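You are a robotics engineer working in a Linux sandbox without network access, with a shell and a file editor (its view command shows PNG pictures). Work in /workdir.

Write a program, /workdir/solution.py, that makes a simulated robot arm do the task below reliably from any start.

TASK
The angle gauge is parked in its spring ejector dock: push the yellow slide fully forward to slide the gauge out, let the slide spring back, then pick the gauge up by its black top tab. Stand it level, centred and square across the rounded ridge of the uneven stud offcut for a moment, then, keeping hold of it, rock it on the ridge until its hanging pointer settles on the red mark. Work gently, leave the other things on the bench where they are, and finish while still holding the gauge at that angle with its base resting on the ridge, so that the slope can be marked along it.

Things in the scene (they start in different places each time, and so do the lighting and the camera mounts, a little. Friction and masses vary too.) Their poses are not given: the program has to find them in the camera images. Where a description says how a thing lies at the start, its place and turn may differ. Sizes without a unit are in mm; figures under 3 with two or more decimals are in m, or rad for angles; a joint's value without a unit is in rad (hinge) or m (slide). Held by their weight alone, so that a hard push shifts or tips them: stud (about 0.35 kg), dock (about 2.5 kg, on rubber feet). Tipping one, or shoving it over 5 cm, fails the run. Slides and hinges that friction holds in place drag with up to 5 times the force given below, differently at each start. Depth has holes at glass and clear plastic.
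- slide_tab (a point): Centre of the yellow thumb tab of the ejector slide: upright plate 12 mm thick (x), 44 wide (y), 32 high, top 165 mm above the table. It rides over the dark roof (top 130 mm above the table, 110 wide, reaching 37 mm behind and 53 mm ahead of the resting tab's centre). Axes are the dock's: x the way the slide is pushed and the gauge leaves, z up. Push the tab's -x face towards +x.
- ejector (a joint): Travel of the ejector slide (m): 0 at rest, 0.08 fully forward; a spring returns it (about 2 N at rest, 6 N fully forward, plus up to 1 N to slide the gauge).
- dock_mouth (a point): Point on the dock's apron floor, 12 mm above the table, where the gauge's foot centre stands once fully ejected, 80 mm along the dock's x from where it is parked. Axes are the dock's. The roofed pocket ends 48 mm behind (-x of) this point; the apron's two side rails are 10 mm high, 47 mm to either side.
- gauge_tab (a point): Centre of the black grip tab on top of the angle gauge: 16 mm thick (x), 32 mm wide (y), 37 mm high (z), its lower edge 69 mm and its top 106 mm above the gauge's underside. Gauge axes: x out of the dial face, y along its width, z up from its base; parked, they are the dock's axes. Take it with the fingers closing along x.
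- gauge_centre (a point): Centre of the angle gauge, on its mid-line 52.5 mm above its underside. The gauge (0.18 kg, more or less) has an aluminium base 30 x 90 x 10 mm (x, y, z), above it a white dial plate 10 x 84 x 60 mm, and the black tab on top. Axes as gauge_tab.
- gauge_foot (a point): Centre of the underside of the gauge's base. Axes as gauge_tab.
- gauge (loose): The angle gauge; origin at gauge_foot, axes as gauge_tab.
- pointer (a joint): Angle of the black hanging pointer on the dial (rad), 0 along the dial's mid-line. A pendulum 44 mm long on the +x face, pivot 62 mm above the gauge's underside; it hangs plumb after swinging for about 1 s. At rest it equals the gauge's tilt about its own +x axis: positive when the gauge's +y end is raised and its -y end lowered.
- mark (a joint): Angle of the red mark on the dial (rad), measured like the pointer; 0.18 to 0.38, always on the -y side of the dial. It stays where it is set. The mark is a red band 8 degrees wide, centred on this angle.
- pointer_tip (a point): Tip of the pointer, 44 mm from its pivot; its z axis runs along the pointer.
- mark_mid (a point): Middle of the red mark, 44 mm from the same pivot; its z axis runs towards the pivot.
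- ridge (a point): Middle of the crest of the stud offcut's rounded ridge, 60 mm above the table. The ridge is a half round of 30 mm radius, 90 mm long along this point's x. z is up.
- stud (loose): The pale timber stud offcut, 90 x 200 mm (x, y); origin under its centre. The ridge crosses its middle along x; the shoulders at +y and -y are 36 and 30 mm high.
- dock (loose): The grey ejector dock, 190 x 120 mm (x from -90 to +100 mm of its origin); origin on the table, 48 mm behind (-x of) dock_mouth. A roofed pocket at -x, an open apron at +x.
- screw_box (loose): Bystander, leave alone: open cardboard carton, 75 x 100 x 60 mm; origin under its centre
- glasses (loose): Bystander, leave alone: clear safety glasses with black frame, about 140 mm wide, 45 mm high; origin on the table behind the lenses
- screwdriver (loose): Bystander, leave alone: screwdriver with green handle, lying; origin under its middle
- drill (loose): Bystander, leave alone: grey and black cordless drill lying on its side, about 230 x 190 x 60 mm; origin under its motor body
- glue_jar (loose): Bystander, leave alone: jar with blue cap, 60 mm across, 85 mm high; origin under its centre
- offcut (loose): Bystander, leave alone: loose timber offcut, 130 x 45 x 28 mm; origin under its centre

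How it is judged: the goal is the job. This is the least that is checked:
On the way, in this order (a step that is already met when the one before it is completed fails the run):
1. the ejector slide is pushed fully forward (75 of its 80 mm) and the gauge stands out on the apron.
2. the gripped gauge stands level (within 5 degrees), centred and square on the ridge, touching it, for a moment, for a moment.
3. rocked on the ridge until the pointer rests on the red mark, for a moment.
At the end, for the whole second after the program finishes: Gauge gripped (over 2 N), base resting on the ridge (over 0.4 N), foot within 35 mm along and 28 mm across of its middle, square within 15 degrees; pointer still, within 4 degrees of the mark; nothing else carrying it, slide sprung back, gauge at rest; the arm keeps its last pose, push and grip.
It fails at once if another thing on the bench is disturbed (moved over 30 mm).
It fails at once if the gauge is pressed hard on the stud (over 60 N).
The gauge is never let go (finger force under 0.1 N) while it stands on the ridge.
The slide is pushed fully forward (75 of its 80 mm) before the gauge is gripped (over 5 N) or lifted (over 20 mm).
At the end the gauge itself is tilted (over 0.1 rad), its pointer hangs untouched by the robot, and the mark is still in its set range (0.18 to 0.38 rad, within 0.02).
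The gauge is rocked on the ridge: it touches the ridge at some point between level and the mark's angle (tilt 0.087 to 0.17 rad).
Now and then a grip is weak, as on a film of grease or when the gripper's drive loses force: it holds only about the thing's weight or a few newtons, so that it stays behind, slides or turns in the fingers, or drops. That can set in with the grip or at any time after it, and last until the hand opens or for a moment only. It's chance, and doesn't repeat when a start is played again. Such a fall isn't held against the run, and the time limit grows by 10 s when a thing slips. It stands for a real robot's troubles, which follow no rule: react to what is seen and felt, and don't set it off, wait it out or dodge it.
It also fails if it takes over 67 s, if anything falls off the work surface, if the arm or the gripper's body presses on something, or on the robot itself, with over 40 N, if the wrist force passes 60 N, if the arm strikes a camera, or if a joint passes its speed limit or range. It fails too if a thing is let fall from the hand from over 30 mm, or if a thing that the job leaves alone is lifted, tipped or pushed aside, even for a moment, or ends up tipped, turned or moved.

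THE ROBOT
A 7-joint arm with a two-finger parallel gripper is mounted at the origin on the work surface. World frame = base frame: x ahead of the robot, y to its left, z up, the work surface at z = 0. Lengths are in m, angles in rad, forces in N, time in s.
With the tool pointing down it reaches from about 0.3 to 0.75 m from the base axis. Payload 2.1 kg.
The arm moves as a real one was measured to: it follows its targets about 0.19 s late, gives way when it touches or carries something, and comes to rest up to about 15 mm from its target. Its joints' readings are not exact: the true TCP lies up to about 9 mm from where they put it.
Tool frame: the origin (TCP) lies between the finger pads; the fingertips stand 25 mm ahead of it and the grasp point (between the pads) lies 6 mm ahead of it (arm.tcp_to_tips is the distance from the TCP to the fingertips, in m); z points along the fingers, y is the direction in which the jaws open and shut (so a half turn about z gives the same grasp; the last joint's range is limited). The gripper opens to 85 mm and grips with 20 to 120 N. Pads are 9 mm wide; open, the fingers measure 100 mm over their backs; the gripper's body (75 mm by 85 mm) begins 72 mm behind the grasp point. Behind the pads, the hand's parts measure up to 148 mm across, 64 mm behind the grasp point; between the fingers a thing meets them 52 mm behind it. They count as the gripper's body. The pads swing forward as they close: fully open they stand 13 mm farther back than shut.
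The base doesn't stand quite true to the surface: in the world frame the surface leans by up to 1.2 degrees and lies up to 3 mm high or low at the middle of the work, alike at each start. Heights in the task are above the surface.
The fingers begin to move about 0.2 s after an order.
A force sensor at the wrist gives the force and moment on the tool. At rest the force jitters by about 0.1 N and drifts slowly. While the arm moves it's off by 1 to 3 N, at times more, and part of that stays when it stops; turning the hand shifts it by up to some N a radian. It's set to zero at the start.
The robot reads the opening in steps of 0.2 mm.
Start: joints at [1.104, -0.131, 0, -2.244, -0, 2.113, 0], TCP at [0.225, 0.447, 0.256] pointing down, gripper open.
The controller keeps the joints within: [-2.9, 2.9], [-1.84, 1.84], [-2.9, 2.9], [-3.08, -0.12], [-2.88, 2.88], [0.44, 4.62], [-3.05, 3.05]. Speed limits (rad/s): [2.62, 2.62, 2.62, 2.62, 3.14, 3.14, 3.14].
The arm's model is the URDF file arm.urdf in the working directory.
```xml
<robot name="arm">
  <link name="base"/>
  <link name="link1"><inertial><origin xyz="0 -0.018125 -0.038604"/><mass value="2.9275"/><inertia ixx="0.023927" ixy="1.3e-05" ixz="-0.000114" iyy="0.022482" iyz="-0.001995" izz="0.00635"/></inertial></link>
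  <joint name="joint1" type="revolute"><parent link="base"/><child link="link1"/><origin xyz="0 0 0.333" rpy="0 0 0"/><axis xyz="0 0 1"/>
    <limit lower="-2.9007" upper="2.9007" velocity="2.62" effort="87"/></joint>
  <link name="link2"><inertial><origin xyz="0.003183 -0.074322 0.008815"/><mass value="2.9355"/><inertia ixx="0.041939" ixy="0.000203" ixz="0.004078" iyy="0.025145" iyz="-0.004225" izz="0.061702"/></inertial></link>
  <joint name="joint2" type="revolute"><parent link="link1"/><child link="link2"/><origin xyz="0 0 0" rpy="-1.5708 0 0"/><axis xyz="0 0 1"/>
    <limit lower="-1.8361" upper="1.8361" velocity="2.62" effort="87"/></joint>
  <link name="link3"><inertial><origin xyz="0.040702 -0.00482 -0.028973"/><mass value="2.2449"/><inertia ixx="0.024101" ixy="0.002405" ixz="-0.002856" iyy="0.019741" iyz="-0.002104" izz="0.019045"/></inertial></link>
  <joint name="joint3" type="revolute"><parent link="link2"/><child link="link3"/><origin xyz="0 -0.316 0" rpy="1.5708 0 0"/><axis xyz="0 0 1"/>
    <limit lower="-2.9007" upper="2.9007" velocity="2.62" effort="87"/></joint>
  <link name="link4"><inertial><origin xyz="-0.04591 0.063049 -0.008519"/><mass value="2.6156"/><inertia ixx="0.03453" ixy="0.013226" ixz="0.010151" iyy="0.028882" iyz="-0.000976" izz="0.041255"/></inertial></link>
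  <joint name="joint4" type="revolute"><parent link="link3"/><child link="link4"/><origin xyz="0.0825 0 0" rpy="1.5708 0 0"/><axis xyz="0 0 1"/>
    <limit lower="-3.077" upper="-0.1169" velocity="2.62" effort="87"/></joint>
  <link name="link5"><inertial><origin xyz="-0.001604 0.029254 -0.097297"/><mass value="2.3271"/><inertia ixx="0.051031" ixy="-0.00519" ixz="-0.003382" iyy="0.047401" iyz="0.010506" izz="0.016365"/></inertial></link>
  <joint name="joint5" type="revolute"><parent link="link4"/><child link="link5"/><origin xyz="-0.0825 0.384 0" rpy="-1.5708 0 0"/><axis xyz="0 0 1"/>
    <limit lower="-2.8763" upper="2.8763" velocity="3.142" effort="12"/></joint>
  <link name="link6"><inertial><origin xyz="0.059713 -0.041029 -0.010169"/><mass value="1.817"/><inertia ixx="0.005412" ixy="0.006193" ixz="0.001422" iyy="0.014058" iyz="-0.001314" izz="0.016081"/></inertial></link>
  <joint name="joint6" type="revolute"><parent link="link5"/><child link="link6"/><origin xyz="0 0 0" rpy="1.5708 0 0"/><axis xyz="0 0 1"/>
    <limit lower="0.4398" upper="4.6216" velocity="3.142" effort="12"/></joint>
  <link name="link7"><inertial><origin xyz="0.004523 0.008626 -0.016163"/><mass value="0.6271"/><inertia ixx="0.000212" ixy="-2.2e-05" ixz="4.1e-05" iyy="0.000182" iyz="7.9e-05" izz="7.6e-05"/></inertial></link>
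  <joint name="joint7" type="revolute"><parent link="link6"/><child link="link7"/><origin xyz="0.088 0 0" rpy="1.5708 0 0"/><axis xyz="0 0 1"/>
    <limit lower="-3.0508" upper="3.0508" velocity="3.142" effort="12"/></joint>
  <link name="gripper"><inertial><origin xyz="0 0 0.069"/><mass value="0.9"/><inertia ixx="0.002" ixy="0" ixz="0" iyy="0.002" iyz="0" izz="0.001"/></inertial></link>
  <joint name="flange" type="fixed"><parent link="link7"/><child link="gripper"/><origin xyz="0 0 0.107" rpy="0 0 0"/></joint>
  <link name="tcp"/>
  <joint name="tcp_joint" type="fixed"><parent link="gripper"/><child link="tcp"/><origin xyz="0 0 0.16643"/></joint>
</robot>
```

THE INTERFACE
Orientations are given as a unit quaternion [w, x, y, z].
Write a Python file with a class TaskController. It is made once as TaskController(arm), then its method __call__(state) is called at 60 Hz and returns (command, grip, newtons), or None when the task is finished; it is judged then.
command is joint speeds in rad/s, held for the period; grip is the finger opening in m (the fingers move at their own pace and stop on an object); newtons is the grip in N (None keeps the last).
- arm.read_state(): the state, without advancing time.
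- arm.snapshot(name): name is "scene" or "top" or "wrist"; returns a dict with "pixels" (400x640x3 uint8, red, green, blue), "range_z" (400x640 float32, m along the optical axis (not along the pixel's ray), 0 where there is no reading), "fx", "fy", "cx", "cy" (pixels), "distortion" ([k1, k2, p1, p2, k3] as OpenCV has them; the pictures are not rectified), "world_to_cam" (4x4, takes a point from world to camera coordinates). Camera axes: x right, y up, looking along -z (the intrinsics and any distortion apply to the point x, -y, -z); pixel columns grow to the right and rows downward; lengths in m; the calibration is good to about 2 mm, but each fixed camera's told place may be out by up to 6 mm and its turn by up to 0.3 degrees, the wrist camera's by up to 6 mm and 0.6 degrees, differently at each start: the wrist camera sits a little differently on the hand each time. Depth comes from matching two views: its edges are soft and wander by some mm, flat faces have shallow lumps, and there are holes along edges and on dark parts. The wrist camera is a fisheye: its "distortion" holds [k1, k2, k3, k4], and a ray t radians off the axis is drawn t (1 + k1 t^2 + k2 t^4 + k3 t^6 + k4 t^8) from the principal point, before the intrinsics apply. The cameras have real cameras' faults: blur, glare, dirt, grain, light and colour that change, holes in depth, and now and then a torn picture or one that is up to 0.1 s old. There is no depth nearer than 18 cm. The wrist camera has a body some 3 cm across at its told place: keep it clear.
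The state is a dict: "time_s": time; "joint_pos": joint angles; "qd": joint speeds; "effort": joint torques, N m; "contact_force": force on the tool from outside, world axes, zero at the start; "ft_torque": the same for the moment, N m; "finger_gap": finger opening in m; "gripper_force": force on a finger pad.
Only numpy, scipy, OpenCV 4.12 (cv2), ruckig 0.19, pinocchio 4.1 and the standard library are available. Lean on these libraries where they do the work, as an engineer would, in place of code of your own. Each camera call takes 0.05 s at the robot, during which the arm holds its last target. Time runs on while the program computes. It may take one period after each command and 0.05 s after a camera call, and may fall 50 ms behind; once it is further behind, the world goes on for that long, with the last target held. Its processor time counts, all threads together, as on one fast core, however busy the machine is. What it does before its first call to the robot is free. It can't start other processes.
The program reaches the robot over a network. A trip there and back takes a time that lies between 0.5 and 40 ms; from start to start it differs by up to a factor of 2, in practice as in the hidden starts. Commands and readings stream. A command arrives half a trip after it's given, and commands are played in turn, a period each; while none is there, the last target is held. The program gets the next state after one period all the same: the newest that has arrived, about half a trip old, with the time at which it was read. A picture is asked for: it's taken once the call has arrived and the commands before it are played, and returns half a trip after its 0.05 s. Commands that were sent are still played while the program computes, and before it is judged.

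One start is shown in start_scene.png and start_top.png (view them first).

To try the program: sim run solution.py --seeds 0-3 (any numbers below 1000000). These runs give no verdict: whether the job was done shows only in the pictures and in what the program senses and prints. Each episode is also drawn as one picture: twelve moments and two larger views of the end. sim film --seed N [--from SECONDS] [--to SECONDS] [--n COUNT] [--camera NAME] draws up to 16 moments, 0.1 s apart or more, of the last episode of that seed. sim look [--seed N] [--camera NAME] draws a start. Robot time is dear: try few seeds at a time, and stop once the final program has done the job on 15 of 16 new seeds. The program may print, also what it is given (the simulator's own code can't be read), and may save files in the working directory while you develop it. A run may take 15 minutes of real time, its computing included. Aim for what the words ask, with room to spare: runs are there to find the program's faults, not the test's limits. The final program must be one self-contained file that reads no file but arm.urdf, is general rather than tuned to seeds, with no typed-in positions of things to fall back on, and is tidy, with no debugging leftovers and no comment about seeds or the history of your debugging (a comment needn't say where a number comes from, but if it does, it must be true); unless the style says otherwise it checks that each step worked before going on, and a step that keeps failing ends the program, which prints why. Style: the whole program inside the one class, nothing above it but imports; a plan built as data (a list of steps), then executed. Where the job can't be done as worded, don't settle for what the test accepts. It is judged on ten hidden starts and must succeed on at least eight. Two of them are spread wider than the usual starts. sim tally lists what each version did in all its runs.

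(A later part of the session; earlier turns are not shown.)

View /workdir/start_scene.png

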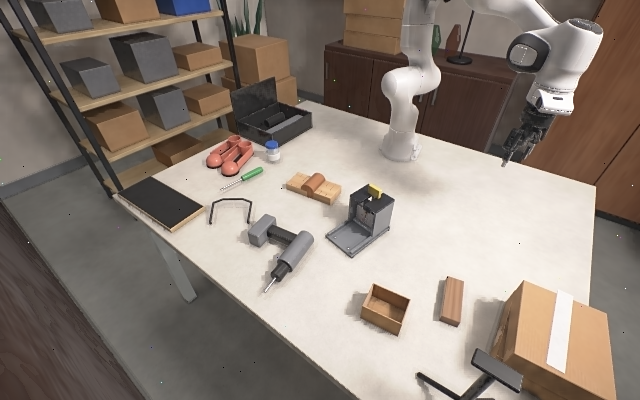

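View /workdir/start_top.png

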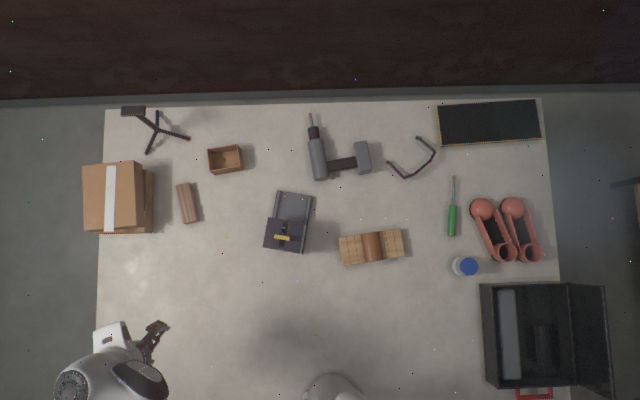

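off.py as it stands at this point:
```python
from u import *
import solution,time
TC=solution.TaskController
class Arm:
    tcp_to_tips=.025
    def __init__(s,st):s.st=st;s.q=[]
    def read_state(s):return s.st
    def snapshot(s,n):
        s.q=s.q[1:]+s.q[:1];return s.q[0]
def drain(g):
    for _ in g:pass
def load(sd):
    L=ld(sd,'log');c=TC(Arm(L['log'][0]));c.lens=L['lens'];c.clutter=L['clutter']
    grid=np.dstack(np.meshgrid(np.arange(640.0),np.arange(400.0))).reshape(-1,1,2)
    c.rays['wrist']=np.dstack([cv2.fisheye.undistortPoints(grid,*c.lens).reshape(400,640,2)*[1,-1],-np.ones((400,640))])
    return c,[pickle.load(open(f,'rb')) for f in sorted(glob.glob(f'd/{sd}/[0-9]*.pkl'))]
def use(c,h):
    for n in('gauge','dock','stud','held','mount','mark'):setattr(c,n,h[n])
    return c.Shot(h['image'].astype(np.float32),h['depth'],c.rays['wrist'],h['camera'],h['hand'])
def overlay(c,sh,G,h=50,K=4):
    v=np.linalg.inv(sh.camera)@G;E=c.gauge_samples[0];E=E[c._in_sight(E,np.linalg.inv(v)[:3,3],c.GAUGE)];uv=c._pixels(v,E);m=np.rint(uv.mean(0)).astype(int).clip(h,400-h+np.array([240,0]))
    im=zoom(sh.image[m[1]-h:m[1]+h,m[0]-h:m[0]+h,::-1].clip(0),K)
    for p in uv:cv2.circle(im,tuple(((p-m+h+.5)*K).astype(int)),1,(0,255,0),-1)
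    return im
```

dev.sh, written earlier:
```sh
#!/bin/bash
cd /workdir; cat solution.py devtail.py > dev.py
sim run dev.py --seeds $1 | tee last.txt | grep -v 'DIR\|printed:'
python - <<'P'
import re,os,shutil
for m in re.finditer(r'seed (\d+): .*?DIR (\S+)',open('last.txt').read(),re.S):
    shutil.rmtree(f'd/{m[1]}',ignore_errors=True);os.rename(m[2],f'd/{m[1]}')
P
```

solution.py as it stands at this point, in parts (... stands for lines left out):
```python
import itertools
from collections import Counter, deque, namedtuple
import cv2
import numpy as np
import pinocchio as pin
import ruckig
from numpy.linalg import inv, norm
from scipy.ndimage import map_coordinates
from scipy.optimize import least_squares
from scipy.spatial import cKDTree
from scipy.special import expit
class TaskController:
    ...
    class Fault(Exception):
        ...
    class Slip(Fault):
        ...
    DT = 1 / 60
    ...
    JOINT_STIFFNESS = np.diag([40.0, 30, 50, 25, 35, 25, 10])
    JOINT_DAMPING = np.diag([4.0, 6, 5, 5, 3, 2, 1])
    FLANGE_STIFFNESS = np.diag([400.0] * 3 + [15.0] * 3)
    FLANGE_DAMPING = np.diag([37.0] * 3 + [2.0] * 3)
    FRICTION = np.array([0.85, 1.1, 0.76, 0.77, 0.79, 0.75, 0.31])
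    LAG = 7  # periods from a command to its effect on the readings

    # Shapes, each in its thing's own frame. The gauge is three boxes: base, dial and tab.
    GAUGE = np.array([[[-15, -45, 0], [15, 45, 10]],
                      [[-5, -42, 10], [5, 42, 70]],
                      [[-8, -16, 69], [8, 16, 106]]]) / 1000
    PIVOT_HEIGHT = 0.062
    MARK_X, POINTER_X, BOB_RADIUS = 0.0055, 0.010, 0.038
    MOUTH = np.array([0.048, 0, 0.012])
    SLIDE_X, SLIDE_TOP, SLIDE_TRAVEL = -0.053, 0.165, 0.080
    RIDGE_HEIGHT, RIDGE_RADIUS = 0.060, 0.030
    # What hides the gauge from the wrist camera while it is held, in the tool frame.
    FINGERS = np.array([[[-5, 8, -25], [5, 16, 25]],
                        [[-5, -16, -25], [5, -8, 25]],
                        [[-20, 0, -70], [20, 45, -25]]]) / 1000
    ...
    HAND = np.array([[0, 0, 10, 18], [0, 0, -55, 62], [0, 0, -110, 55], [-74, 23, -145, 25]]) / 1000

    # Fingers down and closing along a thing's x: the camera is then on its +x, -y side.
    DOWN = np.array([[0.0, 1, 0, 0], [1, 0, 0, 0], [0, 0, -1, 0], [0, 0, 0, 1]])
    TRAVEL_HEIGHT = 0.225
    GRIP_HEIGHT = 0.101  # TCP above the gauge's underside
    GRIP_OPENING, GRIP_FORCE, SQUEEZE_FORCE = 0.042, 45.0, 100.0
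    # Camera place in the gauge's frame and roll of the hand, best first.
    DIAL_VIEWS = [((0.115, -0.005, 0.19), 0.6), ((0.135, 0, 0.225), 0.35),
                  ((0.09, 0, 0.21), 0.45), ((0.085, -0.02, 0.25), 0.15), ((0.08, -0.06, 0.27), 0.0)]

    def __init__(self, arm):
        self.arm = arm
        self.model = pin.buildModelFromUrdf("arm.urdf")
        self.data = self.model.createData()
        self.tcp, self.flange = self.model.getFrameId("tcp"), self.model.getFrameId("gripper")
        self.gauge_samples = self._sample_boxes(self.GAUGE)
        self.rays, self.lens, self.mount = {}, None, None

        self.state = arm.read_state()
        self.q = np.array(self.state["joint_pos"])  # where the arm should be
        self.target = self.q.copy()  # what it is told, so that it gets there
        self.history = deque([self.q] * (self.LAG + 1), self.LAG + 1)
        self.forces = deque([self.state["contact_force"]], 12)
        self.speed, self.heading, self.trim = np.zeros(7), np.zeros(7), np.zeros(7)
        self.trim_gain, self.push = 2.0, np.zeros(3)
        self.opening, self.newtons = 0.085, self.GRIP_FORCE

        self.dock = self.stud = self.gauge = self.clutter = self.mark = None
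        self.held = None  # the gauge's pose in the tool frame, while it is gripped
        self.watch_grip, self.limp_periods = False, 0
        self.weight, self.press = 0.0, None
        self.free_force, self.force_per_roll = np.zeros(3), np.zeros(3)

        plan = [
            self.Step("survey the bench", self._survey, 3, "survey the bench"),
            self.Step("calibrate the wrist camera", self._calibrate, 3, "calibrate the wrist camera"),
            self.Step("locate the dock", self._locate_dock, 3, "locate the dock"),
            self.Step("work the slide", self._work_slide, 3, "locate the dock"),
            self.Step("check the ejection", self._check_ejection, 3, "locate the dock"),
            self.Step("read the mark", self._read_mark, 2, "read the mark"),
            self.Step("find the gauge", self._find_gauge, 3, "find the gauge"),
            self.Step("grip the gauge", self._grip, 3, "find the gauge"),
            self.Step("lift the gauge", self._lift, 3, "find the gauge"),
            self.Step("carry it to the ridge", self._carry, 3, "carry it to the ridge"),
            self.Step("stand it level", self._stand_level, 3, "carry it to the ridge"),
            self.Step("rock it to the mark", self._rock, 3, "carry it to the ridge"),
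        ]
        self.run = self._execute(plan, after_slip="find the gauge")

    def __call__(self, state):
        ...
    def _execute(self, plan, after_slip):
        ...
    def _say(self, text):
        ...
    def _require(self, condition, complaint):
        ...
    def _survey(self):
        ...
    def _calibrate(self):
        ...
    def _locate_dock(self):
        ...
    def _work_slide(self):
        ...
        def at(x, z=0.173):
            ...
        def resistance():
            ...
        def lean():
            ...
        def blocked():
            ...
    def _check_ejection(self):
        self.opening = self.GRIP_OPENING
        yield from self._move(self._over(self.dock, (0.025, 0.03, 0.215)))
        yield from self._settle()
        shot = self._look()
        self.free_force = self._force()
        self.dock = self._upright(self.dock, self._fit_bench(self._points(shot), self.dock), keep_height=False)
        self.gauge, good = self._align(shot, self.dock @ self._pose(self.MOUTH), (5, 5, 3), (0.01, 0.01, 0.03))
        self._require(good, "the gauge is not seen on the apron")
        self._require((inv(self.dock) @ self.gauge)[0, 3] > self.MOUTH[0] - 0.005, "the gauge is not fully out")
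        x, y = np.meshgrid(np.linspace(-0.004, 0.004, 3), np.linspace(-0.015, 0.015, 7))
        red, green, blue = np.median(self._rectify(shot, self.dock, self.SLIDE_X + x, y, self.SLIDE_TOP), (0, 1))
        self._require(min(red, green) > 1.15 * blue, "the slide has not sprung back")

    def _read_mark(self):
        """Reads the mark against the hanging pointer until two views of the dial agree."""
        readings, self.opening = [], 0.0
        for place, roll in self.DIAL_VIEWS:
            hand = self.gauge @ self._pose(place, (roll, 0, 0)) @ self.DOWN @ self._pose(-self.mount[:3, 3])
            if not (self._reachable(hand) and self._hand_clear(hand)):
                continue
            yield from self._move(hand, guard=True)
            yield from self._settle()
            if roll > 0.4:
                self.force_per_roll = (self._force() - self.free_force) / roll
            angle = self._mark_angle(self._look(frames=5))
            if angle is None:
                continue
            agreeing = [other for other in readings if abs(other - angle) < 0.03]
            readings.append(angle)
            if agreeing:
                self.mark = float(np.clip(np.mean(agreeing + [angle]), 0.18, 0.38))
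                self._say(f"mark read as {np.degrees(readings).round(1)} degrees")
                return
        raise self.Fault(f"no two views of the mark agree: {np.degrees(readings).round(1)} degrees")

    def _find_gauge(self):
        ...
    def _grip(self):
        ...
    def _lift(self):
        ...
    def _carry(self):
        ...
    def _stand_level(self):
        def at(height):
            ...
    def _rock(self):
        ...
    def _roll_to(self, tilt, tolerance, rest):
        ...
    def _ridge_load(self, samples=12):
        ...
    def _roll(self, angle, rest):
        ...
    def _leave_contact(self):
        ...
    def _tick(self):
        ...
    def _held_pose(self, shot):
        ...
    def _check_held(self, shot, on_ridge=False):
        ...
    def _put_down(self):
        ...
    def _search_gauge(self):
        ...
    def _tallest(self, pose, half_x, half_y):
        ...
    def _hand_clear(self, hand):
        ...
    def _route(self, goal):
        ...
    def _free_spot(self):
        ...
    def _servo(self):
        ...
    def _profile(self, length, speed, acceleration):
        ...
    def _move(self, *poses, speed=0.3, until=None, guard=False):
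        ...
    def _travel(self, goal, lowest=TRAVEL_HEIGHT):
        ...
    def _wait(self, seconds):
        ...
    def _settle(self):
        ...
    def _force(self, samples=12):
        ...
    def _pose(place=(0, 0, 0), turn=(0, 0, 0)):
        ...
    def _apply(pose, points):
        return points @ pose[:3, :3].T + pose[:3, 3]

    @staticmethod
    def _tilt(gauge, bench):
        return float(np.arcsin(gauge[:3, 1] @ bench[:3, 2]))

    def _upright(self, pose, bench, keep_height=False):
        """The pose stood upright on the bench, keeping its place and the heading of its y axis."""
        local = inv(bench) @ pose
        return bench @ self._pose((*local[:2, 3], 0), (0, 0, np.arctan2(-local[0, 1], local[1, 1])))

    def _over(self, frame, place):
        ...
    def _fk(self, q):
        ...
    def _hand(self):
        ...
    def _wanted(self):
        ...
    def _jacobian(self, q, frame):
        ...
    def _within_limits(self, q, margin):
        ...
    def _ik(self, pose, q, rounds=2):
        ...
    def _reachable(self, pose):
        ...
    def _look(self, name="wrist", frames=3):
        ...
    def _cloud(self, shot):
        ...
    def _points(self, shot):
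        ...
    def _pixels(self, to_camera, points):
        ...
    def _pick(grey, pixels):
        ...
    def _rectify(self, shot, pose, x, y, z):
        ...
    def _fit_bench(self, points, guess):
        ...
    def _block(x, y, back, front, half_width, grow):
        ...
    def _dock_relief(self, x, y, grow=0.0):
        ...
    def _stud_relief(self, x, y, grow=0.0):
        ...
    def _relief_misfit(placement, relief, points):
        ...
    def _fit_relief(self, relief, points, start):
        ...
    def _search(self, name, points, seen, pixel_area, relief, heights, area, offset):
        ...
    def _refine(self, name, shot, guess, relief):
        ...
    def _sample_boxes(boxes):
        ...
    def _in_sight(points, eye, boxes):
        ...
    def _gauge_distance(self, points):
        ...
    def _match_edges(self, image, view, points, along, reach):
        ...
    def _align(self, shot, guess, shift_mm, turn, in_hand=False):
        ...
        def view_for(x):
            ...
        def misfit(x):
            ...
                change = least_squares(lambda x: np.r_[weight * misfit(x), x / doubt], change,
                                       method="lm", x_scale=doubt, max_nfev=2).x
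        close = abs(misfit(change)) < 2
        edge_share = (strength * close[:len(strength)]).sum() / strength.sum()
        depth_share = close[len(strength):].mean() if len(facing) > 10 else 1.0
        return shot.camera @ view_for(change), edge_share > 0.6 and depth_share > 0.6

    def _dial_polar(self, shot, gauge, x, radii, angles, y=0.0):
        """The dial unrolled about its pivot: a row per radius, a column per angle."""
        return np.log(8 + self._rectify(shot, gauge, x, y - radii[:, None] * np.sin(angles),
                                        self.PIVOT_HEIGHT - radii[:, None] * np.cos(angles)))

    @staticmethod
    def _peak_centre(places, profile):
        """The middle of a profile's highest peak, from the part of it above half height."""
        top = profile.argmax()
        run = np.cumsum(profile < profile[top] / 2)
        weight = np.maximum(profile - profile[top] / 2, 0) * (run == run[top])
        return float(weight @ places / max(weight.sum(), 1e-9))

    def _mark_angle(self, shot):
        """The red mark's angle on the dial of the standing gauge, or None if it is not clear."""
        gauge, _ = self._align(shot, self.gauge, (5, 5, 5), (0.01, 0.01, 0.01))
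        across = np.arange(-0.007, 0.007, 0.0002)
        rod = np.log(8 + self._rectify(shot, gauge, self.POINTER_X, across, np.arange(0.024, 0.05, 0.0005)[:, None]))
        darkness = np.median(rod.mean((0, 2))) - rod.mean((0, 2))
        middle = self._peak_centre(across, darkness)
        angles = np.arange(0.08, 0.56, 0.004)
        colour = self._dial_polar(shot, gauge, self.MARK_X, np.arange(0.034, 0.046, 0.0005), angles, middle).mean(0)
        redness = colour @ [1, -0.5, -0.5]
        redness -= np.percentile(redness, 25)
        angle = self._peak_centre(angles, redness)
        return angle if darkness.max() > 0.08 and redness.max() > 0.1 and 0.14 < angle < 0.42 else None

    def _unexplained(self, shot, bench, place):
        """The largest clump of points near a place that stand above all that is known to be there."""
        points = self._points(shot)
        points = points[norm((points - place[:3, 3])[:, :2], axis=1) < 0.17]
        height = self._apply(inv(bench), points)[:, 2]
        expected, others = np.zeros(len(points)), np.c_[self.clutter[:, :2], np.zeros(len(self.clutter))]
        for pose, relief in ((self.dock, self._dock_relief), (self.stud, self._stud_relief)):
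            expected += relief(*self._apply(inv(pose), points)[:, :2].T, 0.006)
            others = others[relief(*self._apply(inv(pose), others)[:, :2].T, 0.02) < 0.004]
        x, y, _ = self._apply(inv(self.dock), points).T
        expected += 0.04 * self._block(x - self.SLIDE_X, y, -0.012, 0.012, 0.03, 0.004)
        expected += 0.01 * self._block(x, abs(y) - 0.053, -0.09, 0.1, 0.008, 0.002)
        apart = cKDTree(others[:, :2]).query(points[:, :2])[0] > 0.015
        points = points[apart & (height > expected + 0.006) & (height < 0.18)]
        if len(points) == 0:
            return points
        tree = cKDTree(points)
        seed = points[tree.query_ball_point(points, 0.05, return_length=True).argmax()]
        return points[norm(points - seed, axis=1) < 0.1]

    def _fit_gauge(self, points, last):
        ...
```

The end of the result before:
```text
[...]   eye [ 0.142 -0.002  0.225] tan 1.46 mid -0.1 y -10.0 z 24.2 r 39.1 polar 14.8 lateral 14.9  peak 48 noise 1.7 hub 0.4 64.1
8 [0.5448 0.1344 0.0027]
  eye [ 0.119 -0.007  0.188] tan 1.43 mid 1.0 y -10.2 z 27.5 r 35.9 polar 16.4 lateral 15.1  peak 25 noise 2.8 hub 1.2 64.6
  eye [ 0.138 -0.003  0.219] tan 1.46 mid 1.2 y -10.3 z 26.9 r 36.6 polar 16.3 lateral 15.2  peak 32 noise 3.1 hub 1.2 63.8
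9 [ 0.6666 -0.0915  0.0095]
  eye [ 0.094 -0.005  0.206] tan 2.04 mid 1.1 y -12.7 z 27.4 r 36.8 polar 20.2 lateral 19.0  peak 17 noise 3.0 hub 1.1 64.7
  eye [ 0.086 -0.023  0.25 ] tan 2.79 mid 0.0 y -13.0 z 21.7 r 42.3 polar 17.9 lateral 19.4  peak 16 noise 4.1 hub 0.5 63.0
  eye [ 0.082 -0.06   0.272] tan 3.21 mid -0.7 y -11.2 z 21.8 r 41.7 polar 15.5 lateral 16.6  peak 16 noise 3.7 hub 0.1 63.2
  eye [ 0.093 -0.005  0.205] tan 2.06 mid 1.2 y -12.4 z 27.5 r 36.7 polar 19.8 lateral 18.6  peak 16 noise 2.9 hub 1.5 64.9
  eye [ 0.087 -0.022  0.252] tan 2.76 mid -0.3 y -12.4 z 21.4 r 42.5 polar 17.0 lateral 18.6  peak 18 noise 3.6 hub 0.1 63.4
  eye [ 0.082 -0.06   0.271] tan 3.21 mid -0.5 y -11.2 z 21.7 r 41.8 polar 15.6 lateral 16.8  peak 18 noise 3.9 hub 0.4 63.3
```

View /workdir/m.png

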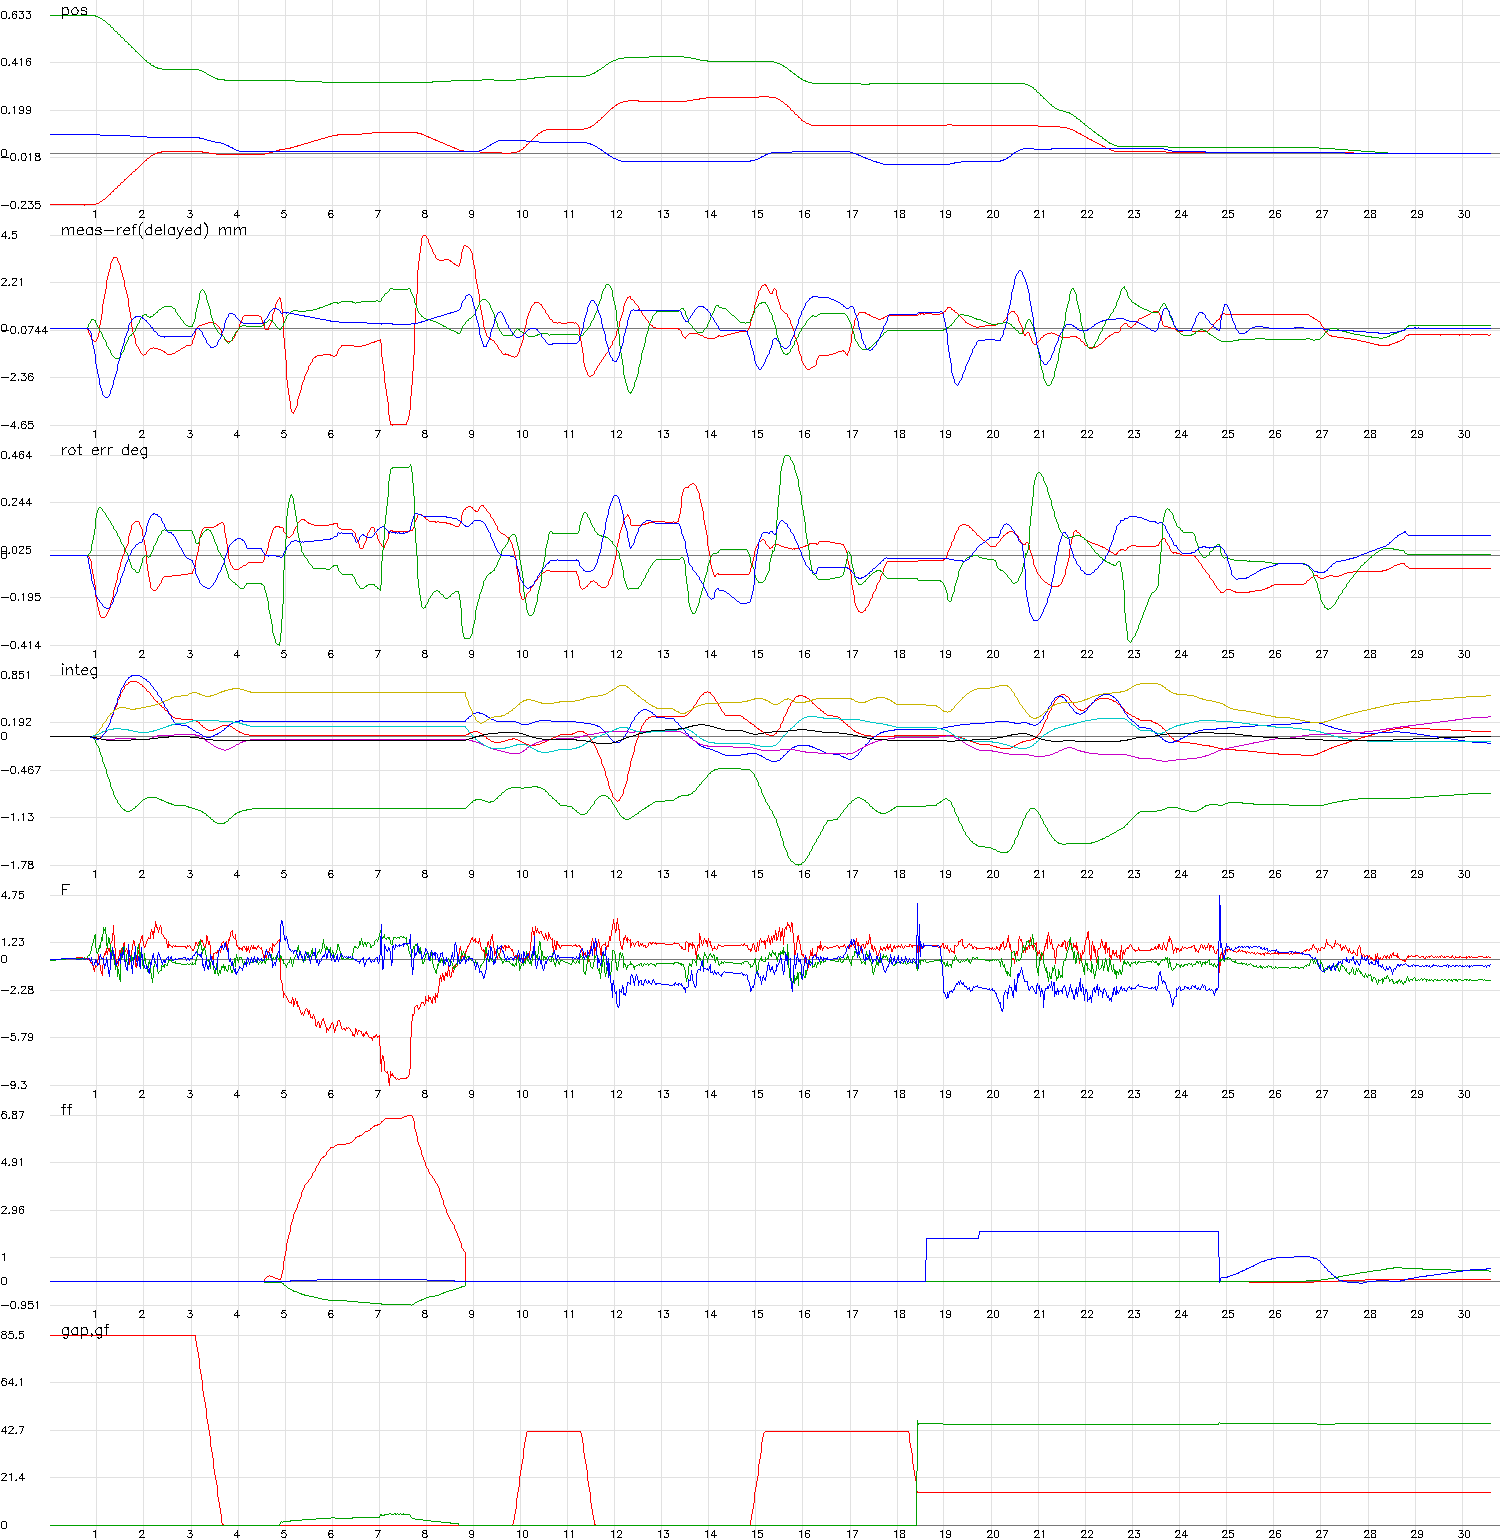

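```bash
cd /workdir; python - <<'E'
s=open('solution.py').read()
def rep(a,b):
    global s
    assert s.count(a)==1,a
    s=s.replace(a,b)
rep('''    # Camera place in the gauge's frame and roll of the hand, best first.
    DIAL_VIEWS = [((0.115, -0.005, 0.19), 0.6), ((0.135, 0, 0.225), 0.35),
                  ((0.09, 0, 0.21), 0.45), ((0.085, -0.02, 0.25), 0.15), ((0.08, -0.06, 0.27), 0.0)]
''','''    # Views of the dial, best first: the camera's x and z in the gauge's frame, and the hand's roll.
    DIAL_VIEWS = [(0.115, 0.19, 0.6), (0.135, 0.225, 0.35), (0.10, 0.20, 0.5),
                  (0.085, 0.18, 0.65), (0.10, 0.23, 0.3), (0.07, 0.19, 0.6), (0.07, 0.22, 0.4)]
''')
rep('''    MARK_X, POINTER_X, BOB_RADIUS = 0.0055, 0.010, 0.038
''','''    MARK_X, POINTER_X = 0.0055, 0.010  # the planes they lie in
    BAND_RADIUS = 0.039  # from the pivot to the middle of the red band, as measured in pictures
''')
rep('''        for place, roll in self.DIAL_VIEWS:
            hand = self.gauge @ self._pose(place, (roll, 0, 0)) @ self.DOWN @ self._pose(-self.mount[:3, 3])
            if not (self._reachable(hand) and self._hand_clear(hand)):
                continue
            yield from self._move(hand, guard=True)
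            yield from self._settle()
            if roll > 0.4:
                self.force_per_roll = (self._force() - self.free_force) / roll
''','''        for x, z, roll in self.DIAL_VIEWS:
            # Pitching the fingers outward draws the wrist in, for a dock that stands far out.
            hands = (self.gauge @ self._pose((x, 0, z), (0, -pitch, 0)) @ self._pose(turn=(roll, 0, 0))
                     @ self.DOWN @ self._pose(-self.mount[:3, 3]) for pitch in (0, 0.2, 0.4))
            hand = next((h for h in hands if self._hand_clear(h) and self._reachable(h)), None)
            if hand is None:
                continue
            yield from self._move(hand, guard=True)
            yield from self._settle()
            if not readings:
                self.force_per_roll = (self._force() - self.free_force) / roll
''')
a=s.index('    def _dial_polar');b=s.index('    def _unexplained')
s=s[:a]+'''    def _mark_angle(self, shot):
        """The angle from the hanging pointer to the red mark, or None if they are not clear."""
        gauge, _ = self._align(shot, self.gauge, (5, 5, 5), (0.01, 0.01, 0.01))
        y, z = np.meshgrid(np.arange(-0.007, 0.007, 0.0002), np.arange(0.024, 0.05, 0.0005))
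        shade = np.log(8 + self._rectify(shot, gauge, self.POINTER_X, y, z)).mean((0, 2))
        darkness = np.median(shade) - shade
        middle, = self._blob_centre(darkness[None], y[:1])

        y, z = np.meshgrid(np.arange(-0.028, 0.002, 0.00025), np.arange(0.004, 0.044, 0.0005))
        redness = np.log(8 + self._rectify(shot, gauge, self.MARK_X, y + middle, z)) @ [1, -0.5, -0.5]
        redness = cv2.GaussianBlur(redness - np.median(redness), (0, 0), 4)
        aside, below = self._blob_centre(redness, -y, self.PIVOT_HEIGHT - z)
        radius = np.hypot(aside, below)
        if darkness.max() < 0.05 or redness.max() < 0.08 or abs(radius - self.BAND_RADIUS) > 0.006:
            return None
        angle = np.arcsin(2 * aside / (radius + self.BAND_RADIUS))
        return angle if 0.14 < angle < 0.42 else None

    @staticmethod
    def _blob_centre(values, *coordinates):
        """The centre of the patch around the highest value."""
        level = 0.4 * values.max()
        labels = cv2.connectedComponents((values >= level).astype(np.uint8))[1]
        weight = np.clip(values - level, 0, level) * (labels == labels.flat[values.argmax()]) + 1e-12
        return [np.average(axis, weights=weight) for axis in coordinates]

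'''+s[b:]
rep("self.dock = self._upright(self.dock, self._fit_bench(self._points(shot), self.dock), keep_height=False)","self.dock = self._fit_bench(self._points(shot), self.dock)")
rep("def _upright(self, pose, bench, keep_height=False):","def _upright(self, pose, bench):")
open('solution.py','w').write(s)
E
cat > t7.py <<'E'
from off import *
import sys
for sd in sys.argv[1:]:
    c,S=load(sd);r=[]
    for h in [h for h in S if h['by']=='_read_mark']:a=c._mark_angle(use(c,h));r.append(a and round(float(np.degrees(a)),1))
    print(sd,r)
E
python t7.py 6 7 8 9; python t4.py | grep mark; ./dev.sh 9-14
```

```text
6 [21.0, 21.6]
7 [14.9, 14.7]
8 [15.0, 15.6]
9 [19.6, 18.6, 15.9, 19.2, 17.7, 16.0]
mark [np.float64(16.39054458829418), np.float64(15.706669710263856)]
mark [np.float64(18.961560889387087), np.float64(18.98826473727601)]
mark [np.float64(13.39641652835696), np.float64(13.565485164323817)]
seed 9: ran (33.87 s, 0.26 s of it while the program computed)
  peaks (forces smoothed over 0.04 s; joint_speed as a share of its limit): {'wrist_N': 9.97, 'joint_speed': 0.35}
     10.5 s  slide stopped at 83.8 mm
     15.2 s  mark read as [20.1 19.5] degrees
     27.4 s  tilt -0.1 degrees, 2.1 N on the ridge
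     31.9 s  tilt 19.9 degrees, 2.5 N on the ridge
     32.3 s  done: holding the gauge on the ridge with its pointer on the mark
seed 10: ran (32.63 s, 0.2 s of it while the program computed)
  peaks (forces smoothed over 0.04 s; joint_speed as a share of its limit): {'wrist_N': 9.51, 'joint_speed': 0.39}
      9.5 s  slide stopped at 83.3 mm
     14.3 s  mark read as [18.9 18.1] degrees
     26.3 s  tilt -0.1 degrees, 1.8 N on the ridge
     30.7 s  tilt 18.7 degrees, 2.4 N on the ridge
     31.1 s  done: holding the gauge on the ridge with its pointer on the mark
seed 11: ran (33.62 s, 0.23 s of it while the program computed)
  peaks (forces smoothed over 0.04 s; joint_speed as a share of its limit): {'wrist_N': 9.15, 'joint_speed': 0.36}
     10.6 s  slide stopped at 84.3 mm
     15.5 s  mark read as [10.3  9.6] degrees
     28.3 s  tilt 0.1 degrees, 3.3 N on the ridge
     31.8 s  tilt 10.2 degrees, 3.6 N on the ridge
     32.1 s  done: holding the gauge on the ridge with its pointer on the mark
seed 12: ran (33.1 s, 0.23 s of it while the program computed)
  peaks (forces smoothed over 0.04 s; joint_speed as a share of its limit): {'wrist_N': 8.99, 'joint_speed': 0.44}
     10.3 s  slide stopped at 83.6 mm
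     15.1 s  mark read as [13.  12.5] degrees
     27.4 s  tilt 0.1 degrees, 2.8 N on the ridge
     31.2 s  tilt 12.6 degrees, 2.3 N on the ridge
     31.5 s  done: holding the gauge on the ridge with its pointer on the mark
seed 13: ran (33.06 s, 0.18 s of it while the program computed)
  peaks (forces smoothed over 0.04 s; joint_speed as a share of its limit): {'wrist_N': 10.22, 'joint_speed': 0.36}
     10.4 s  slide stopped at 84.3 mm
     15.2 s  mark read as [15.2 15.4] degrees
     27.2 s  tilt 0.0 degrees, 2.4 N on the ridge
     31.2 s  tilt 15.3 degrees, 2.8 N on the ridge
     31.6 s  done: holding the gauge on the ridge with its pointer on the mark
seed 14: ran (34.56 s, 0.16 s of it while the program computed)
  peaks (forces smoothed over 0.04 s; joint_speed as a share of its limit): {'wrist_N': 10.22, 'joint_speed': 0.37}
     10.8 s  slide stopped at 83.6 mm
     15.6 s  mark read as [19.3 19.3] degrees
     28.2 s  tilt -0.1 degrees, 3.2 N on the ridge
     32.7 s  tilt 19.3 degrees, 2.9 N on the ridge
     33.0 s  done: holding the gauge on the ridge with its pointer on the mark
seed 9 drawn, picture: /workdir/pics/film_16_9.png
seed 10 drawn, picture: /workdir/pics/film_16_10.png
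seed 11 drawn, picture: /workdir/pics/film_16_11.png
seed 12 drawn, picture: /workdir/pics/film_16_12.png
seed 13 drawn, picture: /workdir/pics/film_16_13.png
seed 14 drawn, picture: /workdir/pics/film_16_14.png
6 run
```

```bash
cd /workdir; cat > ver.py <<'E'
from off import *
import sys
inv=np.linalg.inv;ims=[]
for sd in sys.argv[1:]:
    c,S=load(sd);L=ld(sd,'log')['log'];gf=np.array([l['gripper_force'] for l in L]);gap=np.array([l['finger_gap'] for l in L]);k=np.flatnonzero((gap>.012)&(gap<.018)&(gf>8))
    ch=[];balls=[]
    for h in S:
        if h.get('held') is None or h['by']=='_grip':continue
        sh=use(c,h);hd,g=c._held_pose(sh);d=inv(c.held)@hd;gp=np.array([0,0,.091]);ch.append('%s%.1f/%.1f'%('' if g else '!',1e3*np.linalg.norm((c._apply(d,gp)-gp)[1:]),np.degrees(c._tilt(d,np.eye(4)))))
    G=sh.hand@hd;a,x=np.meshgrid(np.arange(-.1,.6,.004),np.arange(.004,.017,.0002),indexing='ij')
    g=np.log(8+c._rectify(sh,G,x,-.038*np.sin(a),.062-.038*np.cos(a)).mean(2));gb=cv2.GaussianBlur(g,(0,0),4)
    dd=((np.roll(gb,14,1)+np.roll(gb,-14,1))/2-gb)[:,26:36].max(1);dd=(dd-np.roll(dd,-25))[:-25]
    prof=gb[:,27:33].mean(1);ball=c._blob_centre((np.median(prof[-25:])-prof)[None,35:],a[None,35:,0])[0]
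    foot=(inv(c.stud)@G)
    print(sd,'min grip %.0f'%gf[k[0]+10:].min(),ch,'mark %.1f ball %.1f'%(np.degrees(c.mark),np.degrees(ball)),'foot',(foot[:3,3]*1e3).round(1),'yaw %.1f'%np.degrees(foot[1,0]),'stud',c.stud[:2,3].round(2),'dock',c.dock[:2,3].round(2))
    sc=S[-1]['scene'];z,y=np.mgrid[.115:-.035:-.0006,-.06:.06:.0006];uv=proj(sc[0],c._apply(G,np.stack([0*y+.007,y,z],-1))).astype(np.float32)
    ims.append(np.vstack([zoom(cv2.remap(av(sc).astype(np.float32),uv,None,cv2.INTER_CUBIC).clip(0),1)[:250,:200],zoom(sh.image[185:235,312:352,::-1].clip(0),5)]));cv2.putText(ims[-1],sd,(3,15),0,.6,(0,255,0),2)
while len(ims)%8:ims.append(ims[0]*0)
cv2.imwrite('m.png',np.vstack([np.hstack(ims[i:i+8]) for i in range(0,len(ims),8)]))
E
python ver.py 6 7 8 9 10 11 12 13 14
```

View /workdir/m.png

```text
6 min grip 45 ['0.9/-1.3', '0.5/-0.1', '0.6/0.0', '0.5/0.9'] mark 21.5 ball 25.6 foot [-0.3  0.9 61.6] yaw 0.5 stud [ 0.52 -0.27] dock [0.64 0.11]
7 min grip 45 ['0.3/-0.5', '0.8/0.6', '0.9/0.7', '0.2/-0.1'] mark 14.7 ball 16.6 foot [ 0.1 -0.7 60.9] yaw 0.0 stud [0.56 0.23] dock [ 0.56 -0.1 ]
8 min grip 45 ['0.1/-0.2', '0.5/-0.2', '0.4/-0.4', '0.5/-0.3'] mark 16.1 ball 19.7 foot [-0.3  0.  60.4] yaw -0.5 stud [ 0.47 -0.16] dock [0.54 0.13]
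9 min grip 46 ['0.7/-0.7', '1.0/-0.6', '0.6/-0.5', '0.3/-0.1'] mark 19.8 ball 24.8 foot [-0.5 -0.9 61.3] yaw -0.1 stud [0.5  0.19] dock [ 0.67 -0.09]
10 min grip 46 ['0.6/-0.5', '0.4/-0.1', '0.5/-0.0', '0.7/-0.6'] mark 18.5 ball 21.5 foot [-0.9 -0.5 60.2] yaw 0.1 stud [ 0.51 -0.2 ] dock [0.57 0.15]
11 min grip 45 ['0.5/1.2', '1.0/1.5', '0.9/1.5', '0.9/1.3'] mark 10.3 ball 13.5 foot [-0.1  1.  61.4] yaw -0.0 stud [0.45 0.25] dock [ 0.56 -0.22]
12 min grip 45 ['0.4/-0.5', '0.3/-0.0', '0.4/0.1', '0.7/0.3'] mark 12.7 ball 13.9 foot [ 1.  -1.1 61.3] yaw -0.2 stud [0.55 0.29] dock [ 0.6  -0.12]
13 min grip 46 ['1.0/-0.7', '0.8/-0.5', '1.1/-0.5', '0.5/-0.6'] mark 15.3 ball 18.6 foot [ 0.1 -1.4 61.1] yaw 0.5 stud [0.51 0.24] dock [ 0.56 -0.14]
14 min grip 45 ['0.5/0.9', '0.5/0.9', '0.6/0.6', '0.8/0.8'] mark 19.3 ball 22.3 foot [-0.2 -0.7 62.1] yaw -0.4 stud [0.61 0.22] dock [ 0.6  -0.25]
```

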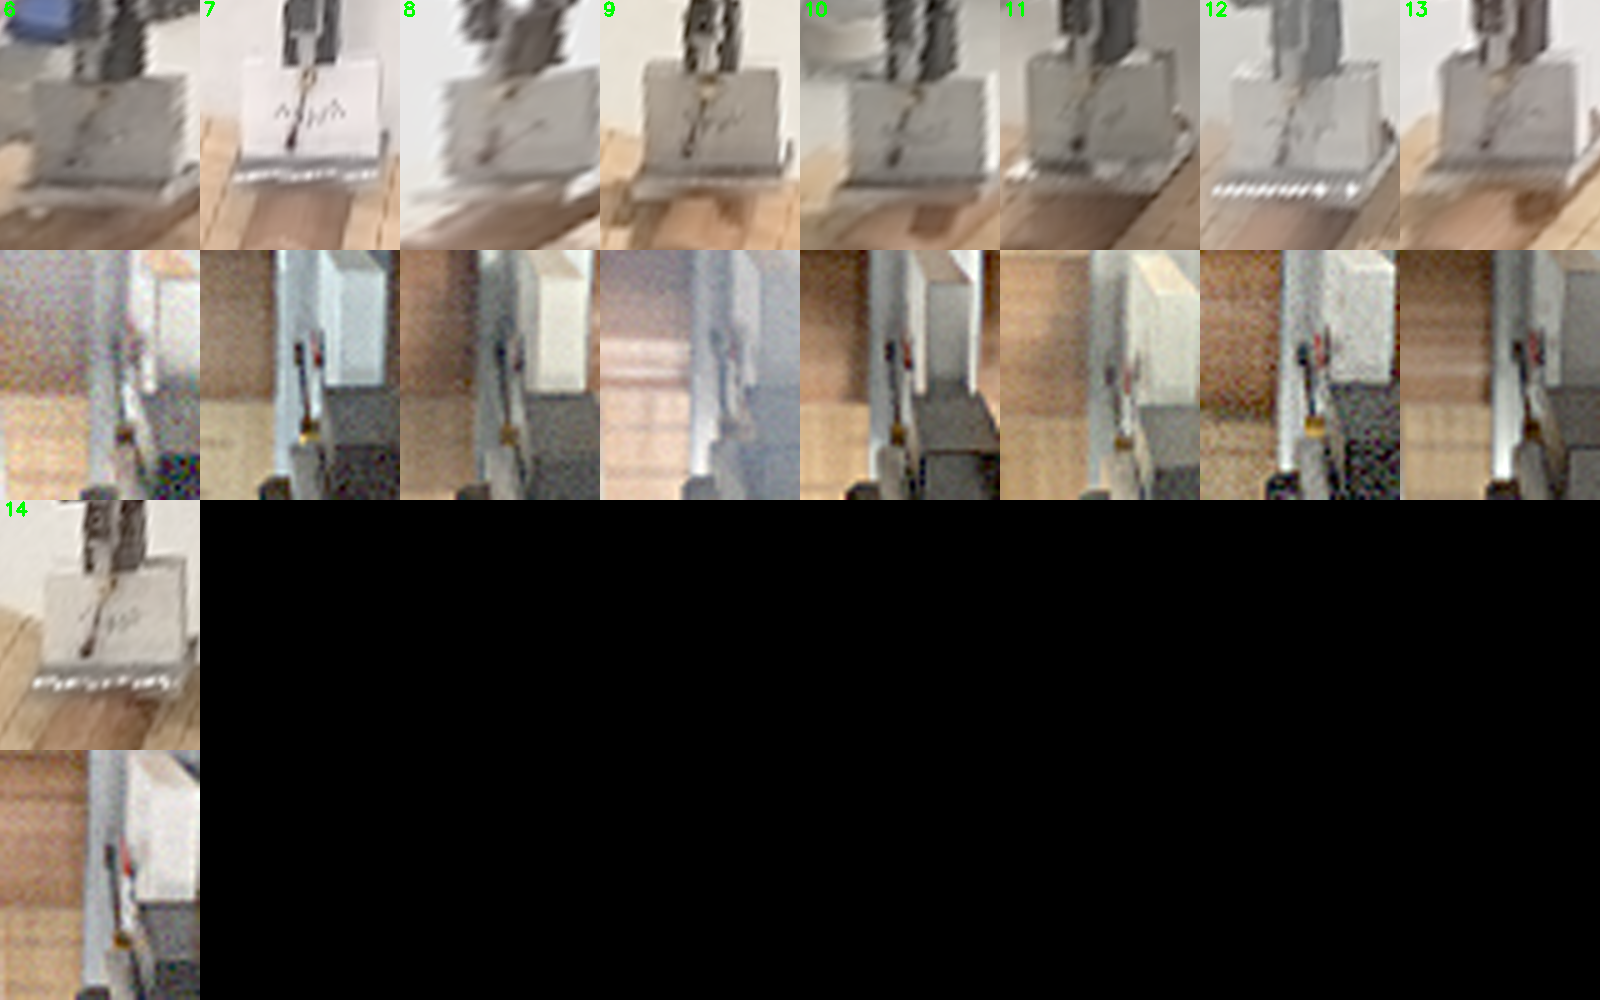

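```bash
cd /workdir; cat > ver2.py <<'E'
from off import *
import sys
inv=np.linalg.inv;ims=[];pol=[]
for sd in sys.argv[1:]:
    c,S=load(sd);out=[];col=[]
    for h in [h for h in S if h['by']=='_roll_to']:
        sh=use(c,h);hd,g=c._held_pose(sh);G=sh.hand@hd;t=c._tilt(G,c._fit_bench(c._points(sh),c.stud));v=inv(sh.camera)@G
        P=lambda a,r=.038,x=.01:c._pixels(v,np.array([[x,-r*np.sin(a),.062-r*np.cos(a)]]))[0]
        p=P(t);K=16;o=np.rint(p).astype(int)-[6,10];im=cv2.resize(sh.image[o[1]:o[1]+20,o[0]:o[0]+12],None,fx=K,fy=K,interpolation=cv2.INTER_CUBIC).clip(0)
        im=(255*(im-im.min())/np.ptp(im)).astype(np.uint8)[...,::-1].copy()
        f=lambda q:tuple(((q-o+.5)*K).astype(int))
        cv2.circle(im,f(p),3,(0,255,0),-1)
        for d in(-.07,.07):cv2.circle(im,f(P(t+d)),2,(0,255,255),-1)
        for r in(.032,.046):cv2.circle(im,f(P(c.mark,r,.0055)),3,(255,0,0),-1)
        col.append(im)
    ims.append(np.vstack(col[:1]+col[-1:]))
    h=[h for h in S if h['by']=='_read_mark'][0];sh=use(c,h);G,_=c._align(sh,c.gauge,(5,5,5),(.01,.01,.01))
    r,a=np.meshgrid(np.arange(.018,.05,.0002),np.radians(np.arange(-48,48,.5)),indexing='ij')
    im=zoom(c._rectify(sh,G,.0055,-r*np.sin(a),.062-r*np.cos(a))[...,::-1],1,1.5)
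    for d in range(-40,41,10):cv2.line(im,((d+48)*2,0),((d+48)*2,10),(0,255,0))
    x=int((np.degrees(h['mark'] or S[-2]['mark'])+48)*2);cv2.line(im,(x,145),(x,160),(255,0,0));pol.append(im)
cv2.imwrite('m.png',np.vstack([np.hstack(ims),np.hstack(pol)]))
E
python ver2.py 7 8 9 10 11 12 13 14
```

View /workdir/m.png

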